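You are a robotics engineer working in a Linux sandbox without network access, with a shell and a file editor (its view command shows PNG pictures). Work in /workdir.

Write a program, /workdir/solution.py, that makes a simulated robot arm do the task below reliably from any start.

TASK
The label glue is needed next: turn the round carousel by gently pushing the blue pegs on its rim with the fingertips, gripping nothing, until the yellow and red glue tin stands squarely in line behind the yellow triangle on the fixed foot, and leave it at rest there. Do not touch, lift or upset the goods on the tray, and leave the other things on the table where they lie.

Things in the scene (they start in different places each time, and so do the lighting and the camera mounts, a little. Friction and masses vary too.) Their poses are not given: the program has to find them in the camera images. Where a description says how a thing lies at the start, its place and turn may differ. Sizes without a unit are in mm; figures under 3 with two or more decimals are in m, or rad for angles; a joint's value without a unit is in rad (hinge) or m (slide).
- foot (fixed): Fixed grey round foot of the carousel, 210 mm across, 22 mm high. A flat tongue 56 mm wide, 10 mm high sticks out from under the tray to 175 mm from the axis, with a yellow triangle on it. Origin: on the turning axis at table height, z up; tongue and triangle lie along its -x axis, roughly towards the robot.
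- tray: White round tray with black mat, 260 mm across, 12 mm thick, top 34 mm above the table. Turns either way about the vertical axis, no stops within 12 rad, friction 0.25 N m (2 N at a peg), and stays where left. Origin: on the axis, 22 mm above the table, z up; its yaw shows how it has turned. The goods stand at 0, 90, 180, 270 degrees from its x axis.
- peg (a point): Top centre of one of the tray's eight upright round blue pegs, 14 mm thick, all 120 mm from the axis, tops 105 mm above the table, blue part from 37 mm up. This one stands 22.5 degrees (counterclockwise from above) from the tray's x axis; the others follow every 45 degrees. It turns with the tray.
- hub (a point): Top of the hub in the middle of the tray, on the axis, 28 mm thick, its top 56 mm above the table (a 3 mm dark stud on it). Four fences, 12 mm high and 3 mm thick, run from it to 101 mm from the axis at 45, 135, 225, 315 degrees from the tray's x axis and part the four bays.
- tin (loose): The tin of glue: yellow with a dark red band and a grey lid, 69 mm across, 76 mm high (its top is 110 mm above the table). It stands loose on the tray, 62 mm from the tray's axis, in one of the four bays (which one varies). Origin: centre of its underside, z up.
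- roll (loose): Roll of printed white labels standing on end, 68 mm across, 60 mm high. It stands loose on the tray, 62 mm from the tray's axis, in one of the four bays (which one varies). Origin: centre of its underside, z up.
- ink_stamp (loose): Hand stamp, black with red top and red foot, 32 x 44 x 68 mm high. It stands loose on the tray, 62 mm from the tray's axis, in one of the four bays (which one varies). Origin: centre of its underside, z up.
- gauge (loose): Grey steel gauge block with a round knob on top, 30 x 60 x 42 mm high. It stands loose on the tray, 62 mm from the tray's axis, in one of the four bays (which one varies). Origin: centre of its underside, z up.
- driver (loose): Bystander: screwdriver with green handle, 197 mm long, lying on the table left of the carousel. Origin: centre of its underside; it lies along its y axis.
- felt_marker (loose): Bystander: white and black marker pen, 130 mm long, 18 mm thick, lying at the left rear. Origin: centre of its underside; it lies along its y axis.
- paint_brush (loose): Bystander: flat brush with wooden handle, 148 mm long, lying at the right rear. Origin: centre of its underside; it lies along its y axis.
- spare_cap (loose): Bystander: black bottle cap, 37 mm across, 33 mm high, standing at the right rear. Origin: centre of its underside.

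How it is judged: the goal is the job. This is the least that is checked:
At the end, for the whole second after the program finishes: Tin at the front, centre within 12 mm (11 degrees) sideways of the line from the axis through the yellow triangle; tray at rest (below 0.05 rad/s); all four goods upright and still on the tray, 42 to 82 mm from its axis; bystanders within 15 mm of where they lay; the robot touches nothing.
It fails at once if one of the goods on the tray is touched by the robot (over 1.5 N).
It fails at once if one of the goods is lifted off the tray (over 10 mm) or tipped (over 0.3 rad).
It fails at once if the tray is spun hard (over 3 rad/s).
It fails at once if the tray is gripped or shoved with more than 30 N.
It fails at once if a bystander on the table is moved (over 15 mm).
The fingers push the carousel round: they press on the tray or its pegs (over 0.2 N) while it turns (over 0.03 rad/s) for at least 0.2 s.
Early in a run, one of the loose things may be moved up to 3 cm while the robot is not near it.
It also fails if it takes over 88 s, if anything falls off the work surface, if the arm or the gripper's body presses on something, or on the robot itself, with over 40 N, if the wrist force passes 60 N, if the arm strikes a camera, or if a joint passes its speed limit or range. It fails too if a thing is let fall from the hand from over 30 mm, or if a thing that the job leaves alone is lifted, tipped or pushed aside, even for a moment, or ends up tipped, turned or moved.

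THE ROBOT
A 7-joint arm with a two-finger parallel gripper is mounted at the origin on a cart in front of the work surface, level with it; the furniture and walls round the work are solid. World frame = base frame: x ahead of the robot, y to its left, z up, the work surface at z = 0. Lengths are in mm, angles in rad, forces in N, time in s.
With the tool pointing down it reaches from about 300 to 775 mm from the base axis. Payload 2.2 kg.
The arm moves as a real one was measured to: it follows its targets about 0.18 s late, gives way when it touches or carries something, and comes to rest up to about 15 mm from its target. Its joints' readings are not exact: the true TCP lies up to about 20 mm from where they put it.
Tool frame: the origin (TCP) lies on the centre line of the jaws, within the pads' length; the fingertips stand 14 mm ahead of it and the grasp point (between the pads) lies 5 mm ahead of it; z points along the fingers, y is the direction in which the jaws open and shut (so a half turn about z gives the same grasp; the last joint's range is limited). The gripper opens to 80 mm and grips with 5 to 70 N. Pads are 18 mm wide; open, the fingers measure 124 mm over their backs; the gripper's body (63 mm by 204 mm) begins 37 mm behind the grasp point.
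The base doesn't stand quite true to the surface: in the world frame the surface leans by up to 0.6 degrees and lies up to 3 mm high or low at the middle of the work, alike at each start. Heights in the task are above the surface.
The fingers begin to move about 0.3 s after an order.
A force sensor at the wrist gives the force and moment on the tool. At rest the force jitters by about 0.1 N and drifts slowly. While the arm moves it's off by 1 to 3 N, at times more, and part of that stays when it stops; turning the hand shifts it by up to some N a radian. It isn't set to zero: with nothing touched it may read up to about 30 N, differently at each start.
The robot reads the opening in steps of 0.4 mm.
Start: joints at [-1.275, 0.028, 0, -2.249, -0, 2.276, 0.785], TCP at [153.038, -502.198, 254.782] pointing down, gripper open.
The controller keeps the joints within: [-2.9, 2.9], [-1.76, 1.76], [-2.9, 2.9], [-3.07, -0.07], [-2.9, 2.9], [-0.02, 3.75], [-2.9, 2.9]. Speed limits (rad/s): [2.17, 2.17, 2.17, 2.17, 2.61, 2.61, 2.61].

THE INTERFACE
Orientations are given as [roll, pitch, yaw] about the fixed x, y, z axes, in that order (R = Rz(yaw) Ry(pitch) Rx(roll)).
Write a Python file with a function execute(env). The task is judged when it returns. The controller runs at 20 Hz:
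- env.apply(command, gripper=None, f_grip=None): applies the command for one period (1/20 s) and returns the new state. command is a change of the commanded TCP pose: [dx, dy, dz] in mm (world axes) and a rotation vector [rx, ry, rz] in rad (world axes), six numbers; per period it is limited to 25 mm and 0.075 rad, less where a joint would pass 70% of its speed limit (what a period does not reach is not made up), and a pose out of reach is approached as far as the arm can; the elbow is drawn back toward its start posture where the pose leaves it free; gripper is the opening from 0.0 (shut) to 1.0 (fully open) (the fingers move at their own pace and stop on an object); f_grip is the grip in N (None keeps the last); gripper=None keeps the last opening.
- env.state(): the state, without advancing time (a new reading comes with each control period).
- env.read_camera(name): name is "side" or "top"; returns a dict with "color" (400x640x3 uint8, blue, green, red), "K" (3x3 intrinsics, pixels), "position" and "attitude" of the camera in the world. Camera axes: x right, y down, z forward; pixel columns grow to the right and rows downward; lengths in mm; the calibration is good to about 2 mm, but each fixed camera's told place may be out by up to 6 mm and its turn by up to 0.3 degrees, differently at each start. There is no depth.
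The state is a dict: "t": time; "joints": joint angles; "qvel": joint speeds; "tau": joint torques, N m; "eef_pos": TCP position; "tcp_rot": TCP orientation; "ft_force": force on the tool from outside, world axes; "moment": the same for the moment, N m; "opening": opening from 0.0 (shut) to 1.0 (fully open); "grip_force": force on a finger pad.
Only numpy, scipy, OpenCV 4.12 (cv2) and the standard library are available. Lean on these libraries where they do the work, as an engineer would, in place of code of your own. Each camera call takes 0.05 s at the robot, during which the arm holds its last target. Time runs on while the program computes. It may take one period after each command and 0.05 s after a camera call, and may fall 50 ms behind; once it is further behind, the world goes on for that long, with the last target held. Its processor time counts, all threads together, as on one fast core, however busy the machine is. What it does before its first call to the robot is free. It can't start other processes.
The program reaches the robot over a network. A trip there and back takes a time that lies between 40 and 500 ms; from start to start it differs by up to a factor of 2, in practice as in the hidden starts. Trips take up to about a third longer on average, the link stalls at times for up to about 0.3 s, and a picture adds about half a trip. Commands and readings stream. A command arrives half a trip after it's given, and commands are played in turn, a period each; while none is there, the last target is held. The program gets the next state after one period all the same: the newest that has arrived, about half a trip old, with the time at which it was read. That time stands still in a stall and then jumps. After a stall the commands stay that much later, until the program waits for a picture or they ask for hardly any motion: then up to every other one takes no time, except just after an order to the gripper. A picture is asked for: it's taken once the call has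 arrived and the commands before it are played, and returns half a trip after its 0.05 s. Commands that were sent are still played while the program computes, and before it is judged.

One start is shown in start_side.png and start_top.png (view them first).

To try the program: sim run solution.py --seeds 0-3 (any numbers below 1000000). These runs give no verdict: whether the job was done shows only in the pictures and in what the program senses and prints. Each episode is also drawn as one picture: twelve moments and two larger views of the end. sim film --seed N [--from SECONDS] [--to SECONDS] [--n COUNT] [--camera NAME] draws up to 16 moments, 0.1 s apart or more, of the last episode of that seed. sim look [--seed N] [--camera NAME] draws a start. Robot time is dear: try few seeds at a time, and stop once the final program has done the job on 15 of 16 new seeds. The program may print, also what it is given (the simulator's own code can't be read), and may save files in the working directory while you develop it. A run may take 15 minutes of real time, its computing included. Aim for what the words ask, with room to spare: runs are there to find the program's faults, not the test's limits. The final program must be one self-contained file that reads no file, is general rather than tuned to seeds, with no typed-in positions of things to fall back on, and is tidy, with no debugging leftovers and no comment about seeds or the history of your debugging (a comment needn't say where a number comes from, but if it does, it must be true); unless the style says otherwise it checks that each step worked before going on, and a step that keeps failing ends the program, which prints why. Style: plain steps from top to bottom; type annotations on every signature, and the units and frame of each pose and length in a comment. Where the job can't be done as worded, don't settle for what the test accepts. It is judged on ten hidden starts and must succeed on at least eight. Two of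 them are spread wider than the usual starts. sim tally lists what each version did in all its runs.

View /workdir/start_side.png

View /workdir/start_top.png

```bash
cd /workdir; ls -la; sim --help; sim run --help; sim look --help; sim film --help; nproc; python3 -V
```

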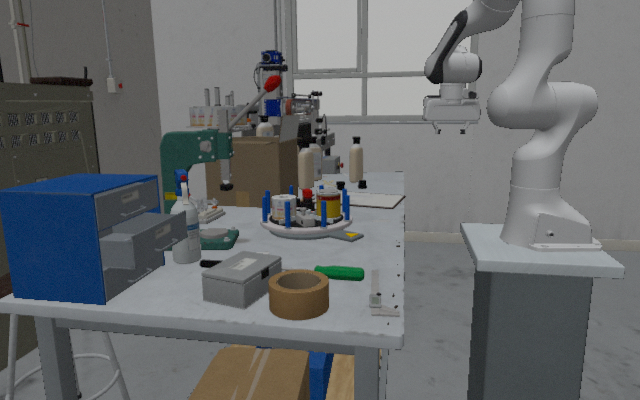

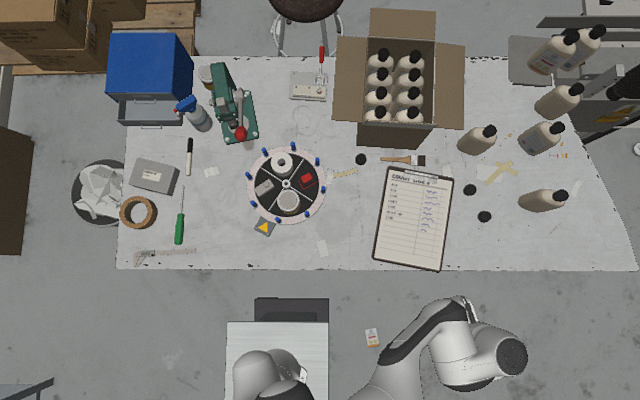

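```text
total 796
drwxr-xr-x  3 agent agent   4096 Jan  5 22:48 .
drwxr-xr-x 23 root  root    4096 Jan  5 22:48 ..
drwxr-xr-x  2 agent agent   4096 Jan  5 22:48 pics
-rw-r--r--  1 agent agent 384757 Jan  1  1970 start_side.png
-rw-r--r--  1 agent agent 414920 Jan  1  1970 start_top.png
usage: sim [-h] {run,look,film,tally} ...

positional arguments:
  {run,look,film,tally}

options:
  -h, --help            show this help message and exit
usage: sim run [-h] [--seeds SEEDS] [--film] program

positional arguments:
  program

options:
  -h, --help     show this help message and exit
  --seeds SEEDS
  --film
usage: sim look [-h] [--seed SEED] [--camera CAMERA]

options:
  -h, --help       show this help message and exit
  --seed SEED
  --camera CAMERA
usage: sim film [-h] [--seed SEED] [--from START] [--to STOP] [--n N]
                [--camera CAMERA]

options:
  -h, --help       show this help message and exit
  --seed SEED
  --from START
  --to STOP
  --n N
  --camera CAMERA
4
Python 3.13.15
```

```bash
cd /workdir; mkdir -p data; cat > grab.py <<'E'
import numpy as np, pickle, time, os
def execute(env):
    d={'s':env.state()}
    for n in ('top','side'):
        d[n]=env.read_camera(n); d[n+'2']=env.read_camera(n)
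        print(n,d[n]['K'],d[n]['position'],d[n]['attitude'])
    print(d['s'],env.state()['t'])
    k='%08.3f'%(abs(d['top']['position'][0])+abs(d['top']['position'][1]))
    print('key',k)
    pickle.dump(d,open('/workdir/data/g_%s.pkl'%k,'wb'))
E
sim run grab.py --seeds 0-7; ls data pics; sim tally
```

```text
seed 0: ran (2.88 s)
  peaks (forces smoothed over 0.04 s; joint_speed as a share of its limit): {'wrist_N': 0.06, 'joint_speed': 0.0}
  printed:
    top [[439.91007116   0.         311.76651046]
     [  0.         439.91007116 187.74455983]
     [  0.           0.           1.        ]] [ 333.96328685 -103.4169219  1422.75426877] [-2.9666203   0.00439912 -1.56819617]
    side [[441.9388597    0.         317.67661463]
     [  0.         441.9388597  192.72849321]
     [  0.           0.           1.        ]] [ 306.8047605  1166.44514325  345.62303538] [-1.7648206   0.01606627 -2.95724726]
    {'t': 0.0, 'joints': array([-1.27508192e+00,  2.64640406e-02,  1.51159619e-04, -2.24819168e+00,
           -4.62188732e-08,  2.27622060e+00,  7.85444192e-01]), 'qvel': array([-0.00168634, -0.00026696, -0.00153757,  0.00034803,  0.00092103,
            0.00266552,  0.00014952]), 'tau': array([ -0.12341761, -28.91125456,  -0.03320383,  20.6407992 ,
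             0.47315104,   2.20409957,   0.17495008]), 'eef_pos': array([ 153.15738304, -502.46419699,  255.62692697]), 'tcp_rot': array([-3.14158862e+00, -1.56487772e-03, -1.27497798e+00]), 'ft_force': array([ 2.53036237,  4.54551106, -7.59345517]), 'moment': array([ 0.14559484, -0.01296648,  0.03945861]), 'grip_force': 0.0, 'opening': 1.0000869565217392} 1.4667
    key 0437.380
seed 1: ran (2.87 s)
  peaks (forces smoothed over 0.04 s; joint_speed as a share of its limit): {'wrist_N': 0.06, 'joint_speed': 0.0}
  printed:
    top [[439.91007116   0.         311.76651046]
     [  0.         439.91007116 187.74455983]
     [  0.           0.           1.        ]] [ 333.74266421 -114.07755802 1418.19959162] [-2.99051475  0.00313347 -1.5899048 ]
    side [[441.9388597    0.         317.67661463]
     [  0.         441.9388597  192.72849321]
     [  0.           0.           1.        ]] [ 324.3708914  1171.28278484  368.87041726] [-1.78714553  0.00983525 -2.97443927]
    {'t': 0.0, 'joints': array([-1.27505363e+00,  2.64899728e-02,  1.11697814e-04, -2.24821985e+00,
            7.94715843e-06,  2.27629545e+00,  7.85388262e-01]), 'qvel': array([-0.00144405,  0.00034838,  0.00162363,  0.00178143,  0.00112901,
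            0.00140783,  0.00062422]), 'tau': array([-1.18997202e-01, -2.88783626e+01, -1.73914479e-02,  2.06799534e+01,
            5.02450821e-01,  2.21673240e+00,  1.74435084e-01]), 'eef_pos': array([ 153.15315001, -502.46795   ,  255.60767883]), 'tcp_rot': array([-3.14158365e+00, -1.58562505e-03, -1.27493838e+00]), 'ft_force': array([ 0.58908913, -4.55998777, -1.96418952]), 'moment': array([ 0.00953037, -0.00894724,  0.01151753]), 'grip_force': 0.0, 'opening': 1.0000869565217392} 1.45
    key 0447.820
seed 2: ran (3.01 s)
  peaks (forces smoothed over 0.04 s; joint_speed as a share of its limit): {'wrist_N': 0.06, 'joint_speed': 0.0}
  printed:
    top [[439.91007116   0.         311.76651046]
     [  0.         439.91007116 187.74455983]
     [  0.           0.           1.        ]] [ 319.99450385 -121.79330044 1447.00848128] [-2.97127598  0.01439409 -1.59985651]
    side [[441.9388597    0.         317.67661463]
     [  0.         441.9388597  192.72849321]
     [  0.           0.           1.        ]] [ 329.45339468 1166.26280031  363.92764294] [-1.7759229   0.02665538 -2.95687327]
    {'t': 0.0, 'joints': array([-1.27501554e+00,  2.64909414e-02,  1.29896895e-04, -2.24819432e+00,
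           -2.28386152e-05,  2.27631815e+00,  7.85407120e-01]), 'qvel': array([ 0.00100345,  0.00100947,  0.00082762, -0.00085992,  0.00092447,
            0.00056239,  0.00011204]), 'tau': array([ -0.12401099, -28.90855369,  -0.06655114,  20.64044042,
             0.48216216,   2.2063319 ,   0.13937218]), 'eef_pos': array([ 153.18278487, -502.47415113,  255.6202658 ]), 'tcp_rot': array([ 3.14157870e+00, -1.63288512e-03, -1.27488100e+00]), 'ft_force': array([-0.1920303 , -1.55131769, -6.5768075 ]), 'moment': array([ 0.03325105, -0.09748182,  0.02104513]), 'grip_force': 0.0, 'opening': 1.0000869565217392} 1.5833
    key 0441.788
seed 3: ran (2.83 s)
  peaks (forces smoothed over 0.04 s; joint_speed as a share of its limit): {'wrist_N': 0.06, 'joint_speed': 0.0}
  printed:
    top [[439.91007116   0.         311.76651046]
     [  0.         439.91007116 187.74455983]
     [  0.           0.           1.        ]] [ 335.24835121 -122.18575162 1441.93329429] [-2.98363119  0.01116167 -1.5831526 ]
    side [[441.9388597    0.         317.67661463]
     [  0.         441.9388597  192.72849321]
     [  0.           0.           1.        ]] [ 306.40831829 1163.82807755  360.59188765] [-1.78102196 -0.02509404 -2.93740009]
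    {'t': 0.0, 'joints': array([-1.27504298e+00,  2.64858499e-02,  1.01634648e-04, -2.24819754e+00,
            4.60310727e-05,  2.27628054e+00,  7.85416043e-01]), 'qvel': array([ 0.00013856,  0.00133648, -0.00049232, -0.00047413,  0.00012173,
           -0.00085802, -0.00010404]), 'tau': array([ -0.09061704, -28.89450767,  -0.04937859,  20.61040171,
             0.48130703,   2.22542325,   0.18129979]), 'eef_pos': array([ 153.15879063, -502.47248407,  255.61822102]), 'tcp_rot': array([-3.14155484e+00, -1.59714842e-03, -1.27499027e+00]), 'ft_force': array([2.21440539, 0.1452775 , 0.50794794]), 'moment': array([-0.0037517 , -0.03139759,  0.01409146]), 'grip_force': 0.0, 'opening': 1.0000869565217392} 1.4083
    key 0457.434
seed 4: ran (2.68 s)
  peaks (forces smoothed over 0.04 s; joint_speed as a share of its limit): {'wrist_N': 0.06, 'joint_speed': 0.0}
  printed:
    top [[439.91007116   0.         311.76651046]
     [  0.         439.91007116 187.74455983]
     [  0.           0.           1.        ]] [ 335.62942527 -114.85663291 1414.7221805 ] [-2.96380948  0.00456206 -1.60283728]
    side [[441.9388597    0.         317.67661463]
     [  0.         441.9388597  192.72849321]
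     [  0.           0.           1.        ]] [ 314.33540877 1172.55672484  369.9935308 ] [-1.77141438 -0.02488697 -2.94114124]
    {'t': 0.0, 'joints': array([-1.27504696e+00,  2.64911641e-02,  1.21906483e-04, -2.24817485e+00,
            1.38497691e-05,  2.27627861e+00,  7.85354638e-01]), 'qvel': array([-0.00050848, -0.00031653, -0.00092601,  0.0007388 ,  0.00075721,
           -0.00018178, -0.00010833]), 'tau': array([ -0.11220712, -28.93517334,  -0.0613984 ,  20.64647243,
             0.46634405,   2.24963355,   0.1314041 ]), 'eef_pos': array([ 153.16630584, -502.47862541,  255.62511656]), 'tcp_rot': array([-3.14157893e+00, -1.61259633e-03, -1.27489171e+00]), 'ft_force': array([-5.68600972, -0.61582266, -1.63931227]), 'moment': array([-0.02512868,  0.15266728,  0.05736892]), 'grip_force': 0.0, 'opening': 1.0000869565217392} 1.2833
    key 0450.486
seed 5: ran (2.5 s)
  peaks (forces smoothed over 0.04 s; joint_speed as a share of its limit): {'wrist_N': 0.06, 'joint_speed': 0.0}
  printed:
    top [[439.91007116   0.         311.76651046]
     [  0.         439.91007116 187.74455983]
     [  0.           0.           1.        ]] [ 308.99577599 -115.49906766 1446.09937921] [-2.9580557   0.00607725 -1.59086424]
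    side [[441.9388597    0.         317.67661463]
     [  0.         441.9388597  192.72849321]
     [  0.           0.           1.        ]] [ 336.34216255 1162.01681424  353.69219755] [-1.78010347  0.02290437 -2.97573016]
    {'t': 0.0, 'joints': array([-1.27504085e+00,  2.64611603e-02,  1.14548815e-04, -2.24824069e+00,
            1.92251153e-05,  2.27624305e+00,  7.85346068e-01]), 'qvel': array([-0.00084212, -0.00104948,  0.00033852,  0.0003222 ,  0.00085208,
           -0.00193962, -0.00106899]), 'tau': array([ -0.09848795, -28.94316225,  -0.03125236,  20.59526172,
             0.46040861,   2.19816323,   0.18837281]), 'eef_pos': array([ 153.15721434, -502.44926781,  255.6091323 ]), 'tcp_rot': array([-3.14157505e+00, -1.54120499e-03, -1.27488787e+00]), 'ft_force': array([ 0.90794064, -5.29832134, -1.08379252]), 'moment': array([-0.35698401, -0.02572021, -0.1633941 ]), 'grip_force': 0.0, 'opening': 1.0000869565217392} 1.1167
    key 0424.495
seed 6: ran (2.63 s)
  peaks (forces smoothed over 0.04 s; joint_speed as a share of its limit): {'wrist_N': 0.06, 'joint_speed': 0.0}
  printed:
    top [[439.91007116   0.         311.76651046]
     [  0.         439.91007116 187.74455983]
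     [  0.           0.           1.        ]] [ 316.88705089 -133.40832511 1443.20072029] [-2.97423429  0.00727649 -1.54622487]
    side [[441.9388597    0.         317.67661463]
     [  0.         441.9388597  192.72849321]
     [  0.           0.           1.        ]] [ 309.4218584  1160.44888053  370.9835867 ] [-1.79076341  0.00317605 -2.95214368]
    {'t': 0.0, 'joints': array([-1.27508447e+00,  2.64565126e-02,  1.13526766e-04, -2.24820968e+00,
           -3.22423724e-05,  2.27631326e+00,  7.85395026e-01]), 'qvel': array([ 7.98078302e-05, -4.46241284e-04, -6.94079153e-04,  8.61357957e-04,
            4.58963622e-04, -2.83005479e-04,  4.85804575e-05]), 'tau': array([ -0.08431311, -28.88006701,  -0.03180011,  20.64669971,
             0.44587447,   2.2231919 ,   0.15147053]), 'eef_pos': array([ 153.1377349 , -502.48334084,  255.63124858]), 'tcp_rot': array([ 3.14157107e+00, -1.64707437e-03, -1.27494810e+00]), 'ft_force': array([-2.24151065,  6.14981691,  0.6583085 ]), 'moment': array([ 0.19195162,  0.08835366, -0.17049873]), 'grip_force': 0.0, 'opening': 1.0000869565217392} 1.2333
    key 0450.295
seed 7: ran (2.35 s)
  peaks (forces smoothed over 0.04 s; joint_speed as a share of its limit): {'wrist_N': 0.06, 'joint_speed': 0.0}
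  printed:
    top [[439.91007116   0.         311.76651046]
     [  0.         439.91007116 187.74455983]
     [  0.           0.           1.        ]] [ 334.46845703 -103.82054426 1413.86596798] [-2.98422028 -0.01941875 -1.58521645]
    side [[441.9388597    0.         317.67661463]
     [  0.         441.9388597  192.72849321]
     [  0.           0.           1.        ]] [ 308.1958955  1147.20335882  339.04724442] [-1.75954687 -0.01945559 -2.9450327 ]
    {'t': 0.0, 'joints': array([-1.27507410e+00,  2.64921292e-02,  1.07497667e-04, -2.24825156e+00,
            1.40778756e-05,  2.27625222e+00,  7.85393539e-01]), 'qvel': array([ 4.55829964e-05,  5.64699744e-04,  1.19439046e-03, -6.01562457e-04,
            7.32300874e-04,  7.98352375e-04, -7.28808925e-04]), 'tau': array([ -0.05592648, -28.9313612 ,  -0.08650459,  20.6771378 ,
             0.46392564,   2.16873732,   0.17736758]), 'eef_pos': array([ 153.13507689, -502.45103464,  255.58895364]), 'tcp_rot': array([-3.14157908e+00, -1.50853207e-03, -1.27497230e+00]), 'ft_force': array([ 1.31236525, -4.30019562,  0.43836003]), 'moment': array([-0.10571442, -0.0329472 , -0.03355779]), 'grip_force': 0.0, 'opening': 1.0000869565217392} 0.975
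    key 0438.289
8 run
data:
g_0424.495.pkl
g_0437.380.pkl
g_0438.289.pkl
g_0441.788.pkl
g_0447.820.pkl
g_0450.295.pkl
g_0450.486.pkl
g_0457.434.pkl

pics:
version 1, grab.py: 8 runs, on seeds 0-7; peak wrist force 0 N, highest fall 0 mm, largest shift of a thing to be left alone 0 mm
The program as it stands hasn't run.
```

```bash
cd /workdir; cat > view.py <<'E'
import pickle,glob,cv2,numpy as np
fs=sorted(glob.glob('data/g_*.pkl'))
T=[];S=[]
for f in fs[:8]:
    d=pickle.load(open(f,'rb'))
    T.append(cv2.resize(d['top']['color'][110:260,205:355],None,fx=3.2,fy=3.2,interpolation=cv2.INTER_CUBIC))
    S.append(cv2.resize(d['side']['color'][150:270,230:390],None,fx=3,fy=3,interpolation=cv2.INTER_CUBIC))
    print(np.std(d['top']['color'].astype(float)-d['top2']['color']))
cv2.imwrite('t.png',np.vstack([np.hstack(T[:4]),np.hstack(T[4:])]))
cv2.imwrite('s.png',np.vstack([np.hstack(S[:4]),np.hstack(S[4:])]))
E
python3 view.py
```

View /workdir/t.png

View /workdir/s.png

```text
2.716583835378449
2.580381337774075
2.7035258324361
2.6653456100936816
2.6622277599468527
2.629327562241672
2.709156534721354
2.6301516757395498
```

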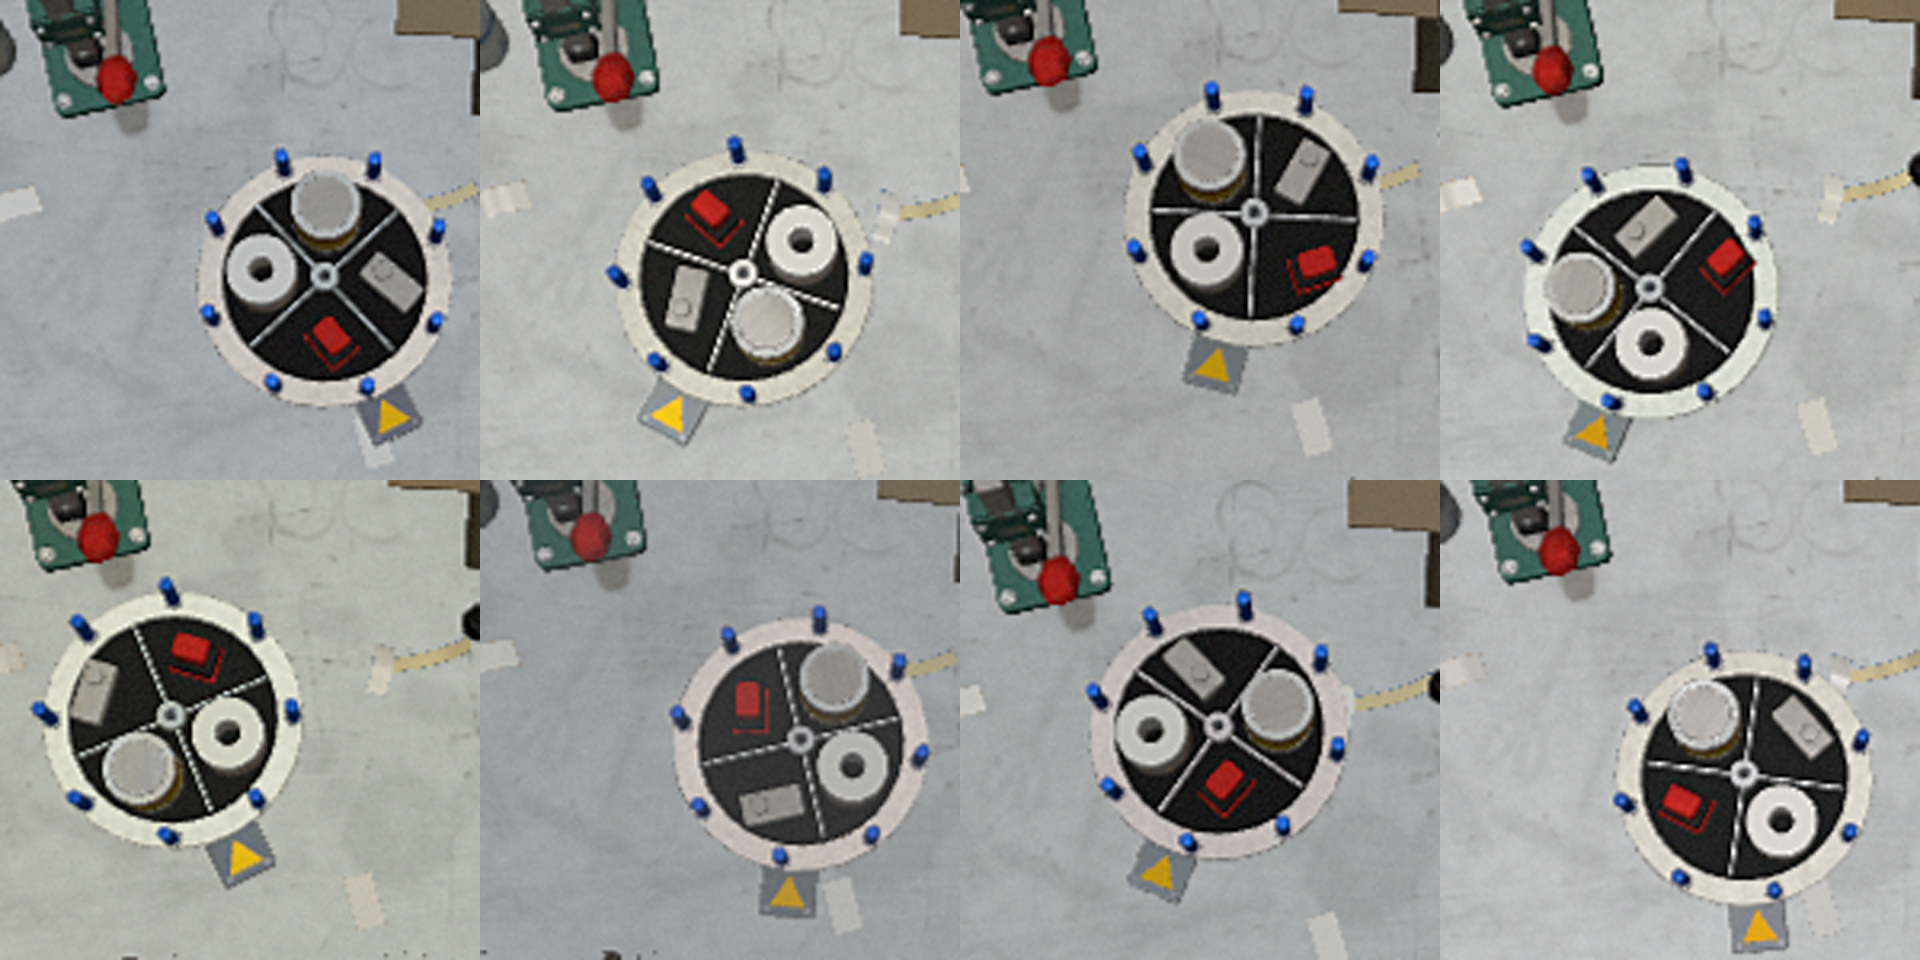

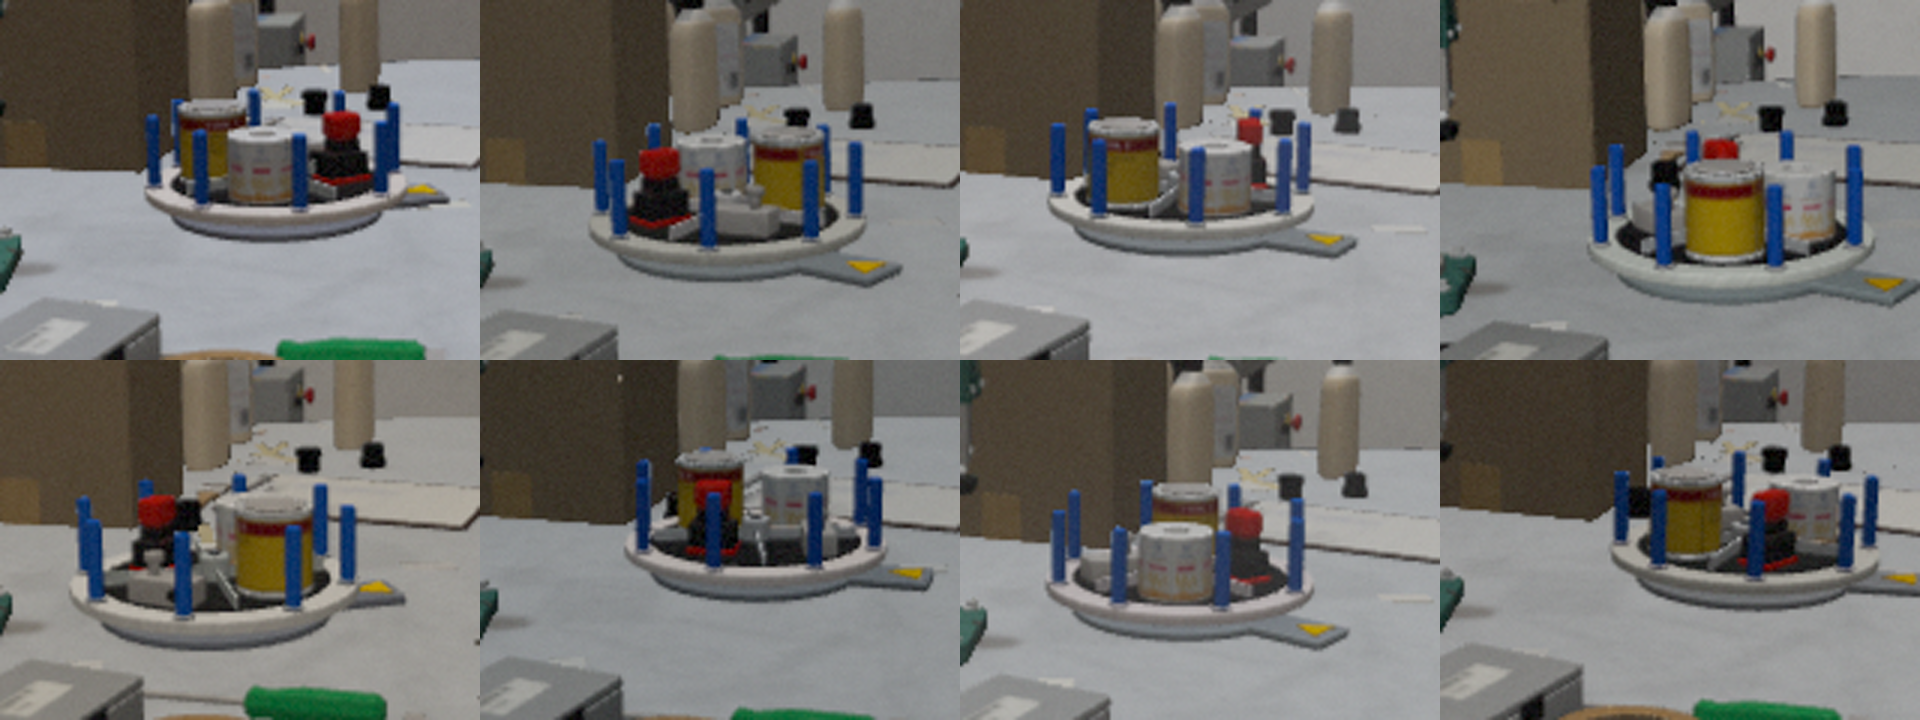

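```bash
cd /workdir; cat > per.py <<'E'
import itertools
import cv2, numpy as np
from scipy.optimize import least_squares
from scipy.ndimage import map_coordinates
from scipy.spatial.transform import Rotation
PEG_R=120.;PITCH=np.pi/4
def wrap(a,p=2*np.pi): return (a+p/2)%p-p/2
def unit(a): return np.stack([np.cos(a),np.sin(a)],-1)
def bearing(v): return np.arctan2(v[...,1],v[...,0])
def project(cam,P):
    q=Rotation.from_euler('xyz',cam['attitude']).inv().apply(np.reshape(P,(-1,3))-cam['position'])@cam['K'].T
    return q[:,:2]/q[:,2:]
def rays(cam,px):
    px=np.reshape(px,(-1,2))
    return Rotation.from_euler('xyz',cam['attitude']).apply(np.c_[px,np.ones(len(px))]@np.linalg.inv(cam['K']).T)
def on_plane(cam,px,z):
    r=rays(cam,px); return (cam['position']+r*((z-cam['position'][2])/r[:,2:]))[:,:2]
def at(xy,z):
    xy=np.reshape(xy,(-1,2)); return np.c_[xy,np.full(len(xy),z)]
def plan(cam,c,z,h):
    k=np.float32([[0,0],[2*h,0],[2*h,2*h],[0,2*h]])
    H=cv2.getPerspectiveTransform(np.float32(project(cam,at(k-h+c,z))),k)
    return cv2.warpPerspective(cam['color'],H,(2*h+1,2*h+1))
def blue(img):
    return cv2.inRange(cv2.cvtColor(img,cv2.COLOR_BGR2HSV),(100,110,35),(125,255,255))
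def pegs(cam):
    n,l,st,ce=cv2.connectedComponentsWithStats(blue(cam['color']))
    return on_plane(cam,ce[(st[:,4]>=8)&(st[:,4]<=90)],71.)
def ring(cam):
    p=pegs(cam);best=np.zeros(0,bool)
    for a,b in itertools.permutations(p,2):
        d=np.linalg.norm(b-a)
        if abs(d-91.8)>10: continue
        c=(a+b)/2+unit(bearing(b-a)+np.pi/2)*np.sqrt(120**2-d*d/4)
        m=abs(np.linalg.norm(p-c,axis=1)-120)<10
        if m.sum()>best.sum(): best=m;c0=c;a0=bearing(a-c)
    p=p[best];k=np.round((bearing(p-c0)-a0)/PITCH)
    r=least_squares(lambda x:(x[:2]+120*unit(x[2]+k*PITCH)-p).ravel(),[*c0,a0],loss='soft_l1')
    return r.x[:2],wrap(r.x[2],PITCH),len(p),np.std(r.fun),np.linalg.norm(p-r.x[:2],axis=1).mean()
def tri(cam,c):
    v=plan(cam,c,10.,190)
    m=cv2.inRange(cv2.cvtColor(v,cv2.COLOR_BGR2HSV),(15,150,90),(35,255,255))
    n,l,st,ce=cv2.connectedComponentsWithStats(m)
    return [(st[i,4],round(np.linalg.norm(ce[i]-190),1),round(np.degrees(bearing(ce[i]-190)),1)) for i in range(1,n) if np.linalg.norm(ce[i]-190)>130],v
def tin(cam,c):
    h=130;v=plan(cam,c,110.,h);b=v[...,0].astype(np.float32)
    mat=np.zeros(b.shape,np.uint8)
    o=on_plane(cam,project(cam,at(c+103*unit(np.linspace(0,2*np.pi,60)),34.)),110.)-c+h
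    cv2.fillPoly(mat,[np.int32(np.round(o))],1)
    lo,hi=np.percentile(b[mat>0],[15,90])
    m=np.uint8(b>lo+.5*(hi-lo))*mat
    dt=cv2.distanceTransform(m,cv2.DIST_L2,5)
    _,mx,_,loc=cv2.minMaxLoc(dt)
    d2=dt.copy();cv2.circle(d2,loc,40,0,-1)
    x=np.array(loc,float)
    for it in range(2):
        u=unit(np.linspace(0,2*np.pi,72,endpoint=False));rr=np.arange(22,47,.5)
        P=x+u[:,None]*rr[:,None]
        pr=map_coordinates(b,[P[...,1],P[...,0]],order=1)
        dark=pr<lo+.45*(hi-lo)
        e=P[np.arange(72),dark.argmax(1)][dark.any(1)]
        r=least_squares(lambda q:np.linalg.norm(e-q[:2],axis=1)-q[2],[*x,34.5],loss='cauchy',f_scale=1.)
        x=r.x[:2]
    cv2.circle(v,tuple(np.int32(x*16)),int(r.x[2]*16),(0,255,0),1,cv2.LINE_AA,4)
    return x-h,mx,d2.max(),r.x[2],(abs(r.fun)<1.5).sum(),np.vstack([v,cv2.cvtColor(m*255,8)])
if __name__=='__main__':
    import pickle,glob
    np.set_printoptions(precision=1,suppress=True);V=[]
    for f in sorted(glob.glob('data/g_*.pkl')):
        d=pickle.load(open(f,'rb'))
        for n in('top','top2'):
            c,a,k,s,R=ring(d[n]);t,mx,m2,r,ni,v=tin(d[n],c)
            print(c,'%.1f n%d sd%.1f R%.1f'%(np.degrees(a),k,s,R),np.array(tri(d[n],c)[0]),'tin r%.1f a%.1f rel%.1f dt %.0f %.0f R%.1f n%d'%(np.linalg.norm(t),np.degrees(bearing(t)),np.degrees(wrap(bearing(t)-a-PITCH/2,PITCH)),mx,m2,r,ni))
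        V.append(v)
    cv2.imwrite('t.png',np.hstack(V[:8]))
E
python3 per.py
```

View /workdir/t.png

```text
[542.6 -93.4] 19.4 n8 sd0.4 R120.4 [[ 522.   154.  -155.7]] tin r60.7 a-3.0 rel0.1 dt 29 14 R34.6 n48
[542.4 -93.4] 19.4 n8 sd0.4 R120.4 [[ 525.   153.7 -155.7]] tin r60.9 a-3.0 rel0.2 dt 29 15 R34.6 n48
[553.3 -18.2] 3.3 n8 sd0.6 R120.7 [[529.  155.1 151.9]] tin r61.0 a-154.2 rel-0.0 dt 33 14 R34.9 n53
[553.3 -18.2] 3.3 n8 sd0.6 R120.8 [[529.  155.1 151.9]] tin r61.1 a-154.3 rel-0.1 dt 33 14 R34.9 n53
[588.6 -86.1] 19.2 n8 sd0.5 R120.5 [[534.  154.7 164.3]] tin r61.3 a42.5 rel0.8 dt 29 14 R34.6 n49
[588.6 -86.1] 19.3 n8 sd0.5 R120.5 [[537.  154.7 164.3]] tin r61.3 a42.5 rel0.7 dt 29 14 R34.7 n50
[527.2  26.7] -18.3 n8 sd1.1 R121.3 [[515.  155.1 156.8]] tin r61.4 a96.3 rel2.1 dt 31 14 R34.7 n53
[527.3  26.7] -18.2 n8 sd1.1 R121.4 [[517.  155.2 156.8]] tin r61.4 a96.3 rel2.0 dt 31 14 R34.7 n53
[559.9  55.2] -0.4 n8 sd0.5 R120.4 [[ 564.   154.1 -154.5]] tin r63.1 a158.8 rel1.7 dt 33 15 R34.8 n69
[559.8  55.2] -0.4 n8 sd0.5 R120.5 [[ 563.   154.  -154.5]] tin r62.9 a158.6 rel1.5 dt 33 15 R34.8 n70
[542.8 -95.4] -7.8 n9 sd3.0 R120.5 [[456.  155.5 176.4]] tin r60.3 a-32.5 rel-2.2 dt 31 14 R34.5 n52
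[543.  -95.3] -7.7 n8 sd1.8 R121.7 [[453.  155.5 176.5]] tin r60.2 a-32.7 rel-2.4 dt 31 14 R34.4 n52
[587.8 -33.1] -14.3 n8 sd0.4 R119.9 [[500.  154.3 155.7]] tin r60.3 a-82.4 rel-0.6 dt 33 14 R34.7 n65
[587.8 -33.2] -14.3 n8 sd0.3 R119.8 [[506.  154.4 155.6]] tin r60.2 a-82.4 rel-0.5 dt 33 14 R34.7 n65
[513.9 -69.8] 14.2 n8 sd0.5 R120.7 [[ 514.   154.8 -175.3]] tin r62.3 a35.6 rel-1.1 dt 30 15 R34.9 n51
[513.9 -69.8] 14.2 n8 sd0.5 R120.7 [[ 514.   154.8 -175.3]] tin r62.3 a35.6 rel-1.2 dt 30 14 R34.9 n51
```

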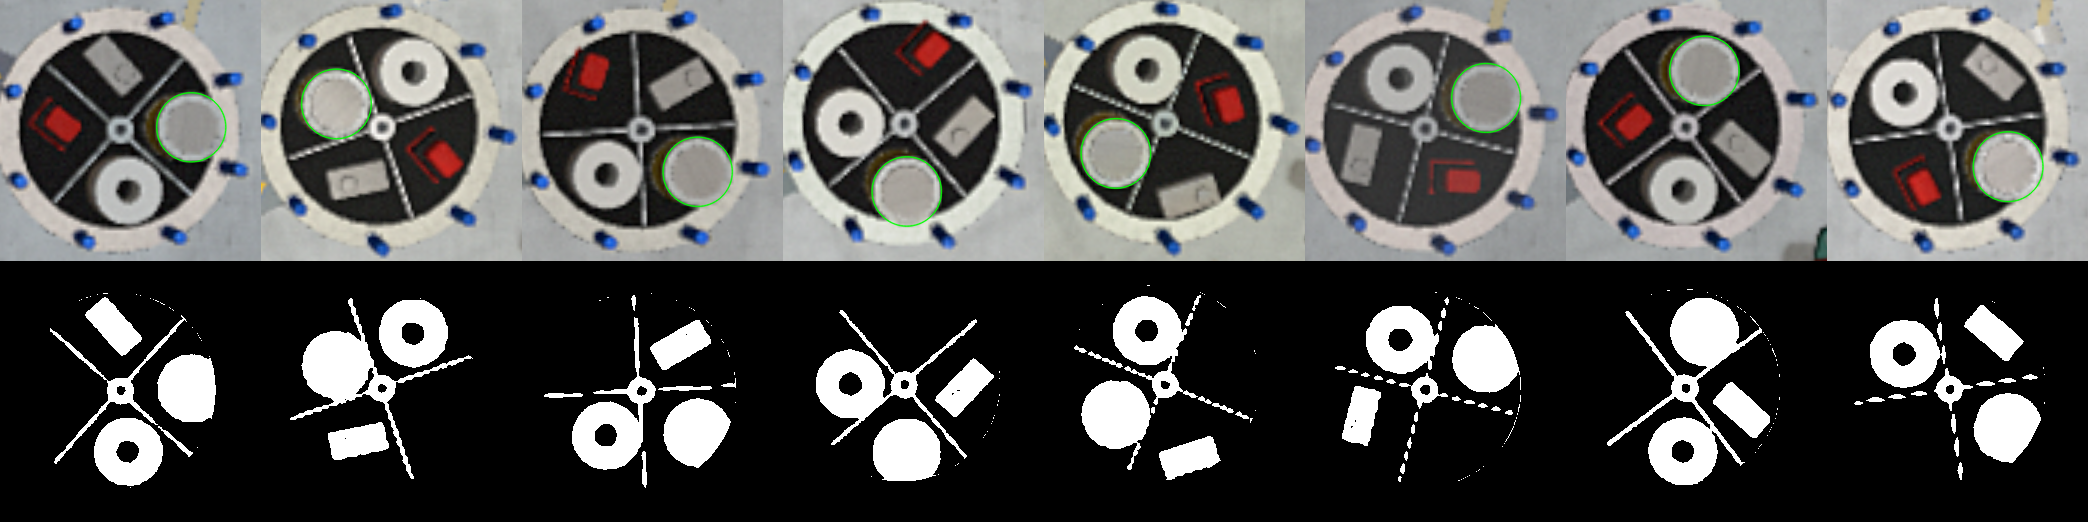

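```bash
cd /workdir; sed '/^if __name__/,$d' per.py > exp1.py; cat >> exp1.py <<'E'
import pickle
def execute(env):
    np.set_printoptions(precision=2,suppress=True)
    s=env.state();L=[];D={}
    st={'p':s['eef_pos'].copy(),'R':Rotation.from_euler('xyz',s['tcp_rot']),'s':s}
    def step(p,R,g=None):
        s=env.apply(np.r_[p-st['p'],(R*st['R'].inv()).as_rotvec()],g);st.update(p=p,R=R,s=s);L.append((p,R.as_rotvec(),s))
    def wait(n,g=None):
        for i in range(n): step(st['p'],st['R'],g if i==0 else None)
    def move(p,R,v=200):
        p0,R0=st['p'],st['R'];rv=(R*R0.inv()).as_rotvec()
        n=int(max(np.linalg.norm(p-p0)/v,np.linalg.norm(rv)/.7,.3)*20)
        for i in range(1,n+1):
            u=i/n;u=u*u*(3-2*u);step(p0+(p-p0)*u,Rotation.from_rotvec(rv*u)*R0)
        wait(20);print(st['s']['t'],p,st['s']['eef_pos']-p,(Rotation.from_euler('xyz',st['s']['tcp_rot'])*R.inv()).as_rotvec()*57.3,st['s']['ft_force'])
    def snap(k): D[k]={'top':env.read_camera('top'),'side':env.read_camera('side'),'s':env.state()}
    def down(y): return Rotation.from_euler('xyz',[np.pi,0,y])
    snap('0');c=ring(D['0']['top'])[0]
    p=np.r_[c+[-130,0],160]
    move(p+[0,0,50],down(0));move(p,down(0),60);snap('a_o');wait(35,0.);snap('a_c')
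    move(p,down(-np.pi/2));snap('b_c');wait(35,1.);snap('b_o')
    move(p,Rotation.from_rotvec([0,-.7,0])*down(0));snap('c_o');wait(35,0.);snap('c_c')
    move(p,down(0))
    for d in ([0,60,0],[0,63,0],[0,66,0],[0,-60,0],[40,-60,0],[-40,-60,0]): move(p+d,down(0),40)
    pickle.dump((D,L),open('/workdir/data/e1_%d.pkl'%c[0],'wb'))
E
sim run exp1.py --seeds 0-1; cat > view.py <<'E'
import pickle,glob,cv2,numpy as np
from per import *
D,L=pickle.load(open(sorted(glob.glob('data/e1_*'))[0],'rb'))
rows=[]
for n in ('top','side'):
    r=[]
    for k in ('a_o','a_c','b_o','b_c','c_o','c_c'):
        u,v=project(D[k][n],D[k]['s']['eef_pos'])[0];h=80 if n=='top' else 53
        im=cv2.resize(cv2.getRectSubPix(D[k][n]['color'],(2*h,2*h),(u,v)),(640,640),interpolation=cv2.INTER_CUBIC);cv2.circle(im,(320,320),3,(0,0,255),-1);r.append(im)
    rows+= [np.hstack(r[0::2]),np.hstack(r[1::2])]
cv2.imwrite('t.png',np.vstack(rows[:2]));cv2.imwrite('s.png',np.vstack(rows[2:]))
E
python3 view.py
```

View /workdir/t.png

View /workdir/s.png

```text
seed 0: ran (40.69 s)
  peaks (forces smoothed over 0.04 s; joint_speed as a share of its limit): {'wrist_N': 0.98, 'joint_speed': 0.71}
  printed:
    4.425 [423.25 -18.24 210.  ] [-6.05  0.7   0.56] [0.37 0.13 0.19] [-0.25  3.59 -8.03]
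    6.2167 [423.25 -18.24 160.  ] [1.34 0.95 1.04] [0.75 0.48 0.39] [ 0.08  3.28 -7.77]
    12.7667 [423.25 -18.24 160.  ] [1.45 0.84 1.3 ] [0.79 0.45 0.42] [ 2.99  4.7  -7.59]
    19.4833 [423.25 -18.24 160.  ] [ 1.15  3.24 10.04] [  5.24   8.6  -17.61] [ 0.78  3.96 -8.96]
    24.825 [423.25 -18.24 160.  ] [10.68  6.13 21.46] [ -5.6   -9.09 -18.95] [ 0.2   4.26 -8.48]
    27.325 [423.25  41.76 160.  ] [ 7.88  3.36 21.65] [ -5.54  -8.91 -17.14] [ 0.67  4.01 -8.35]
    28.4167 [423.25  44.76 160.  ] [ 7.51  3.51 21.68] [ -5.61  -8.9  -17.33] [ 0.19  3.98 -7.96]
    29.925 [423.25  47.76 160.  ] [ 7.13  3.24 21.64] [ -5.69  -8.9  -17.48] [ 0.35  4.21 -8.41]
    34.075 [423.25 -78.24 160.  ] [ 8.63  5.01 22.99] [ -6.27  -8.08 -18.95] [ 0.42  4.16 -8.03]
    36.075 [463.25 -78.24 160.  ] [ 4.55  5.96 21.1 ] [ -6.01  -8.85 -18.9 ] [-0.02  3.86 -7.73]
    39.075 [383.25 -78.24 160.  ] [16.35  4.48 16.55] [ -5.94  -7.38 -19.06] [ 0.55  4.38 -8.27]
seed 1: ran (41.06 s)
  peaks (forces smoothed over 0.04 s; joint_speed as a share of its limit): {'wrist_N': 0.82, 'joint_speed': 0.71}
  printed:
    4.7833 [429.92  55.25 210.  ] [-5.94 -0.73  0.53] [0.39 0.22 0.42] [ 0.98 -2.59 -2.19]
    6.5833 [429.92  55.25 160.  ] [1.14 0.96 0.91] [0.69 0.64 0.37] [ 1.01 -2.49 -1.94]
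    13.1417 [429.92  55.25 160.  ] [1.22 0.9  1.05] [0.73 0.63 0.4 ] [ 0.26 -4.36 -1.55]
    19.8917 [429.92  55.25 160.  ] [ 1.19  1.03 12.22] [  2.53   6.28 -11.3 ] [ 0.37 -3.07 -1.56]
    25.2583 [429.92  55.25 160.  ] [ 6.35  4.5  22.2 ] [ -4.19  -7.55 -12.27] [ 1.43 -2.56 -1.55]
    27.75 [429.92 115.25 160.  ] [ 1.81  0.19 21.7 ] [ -4.36  -7.22 -10.37] [ 1.06 -2.78 -1.83]
    29.0583 [429.92 118.25 160.  ] [ 1.6  -0.15 21.75] [ -4.48  -7.27 -10.48] [ 1.37 -2.78 -2.09]
    30.3667 [429.92 121.25 160.  ] [ 1.67 -0.45 21.76] [ -4.54  -7.31 -10.44] [ 1.07 -2.83 -1.81]
    34.5167 [429.92  -4.75 160.  ] [13.55  2.77 16.73] [ -5.31  -6.25 -12.22] [ 1.27 -2.9  -1.63]
    36.5167 [469.92  -4.75 160.  ] [ 1.53  3.2  21.29] [ -4.78  -7.55 -12.19] [ 0.95 -2.78 -1.71]
    39.5083 [389.92  -4.75 160.  ] [13.21  3.45 16.97] [ -4.8   -6.01 -12.07] [ 1.41 -2.78 -1.61]
seed 0 drawn, picture: /workdir/pics/film_10_0.png
seed 1 drawn, picture: /workdir/pics/film_10_1.png
2 run
```

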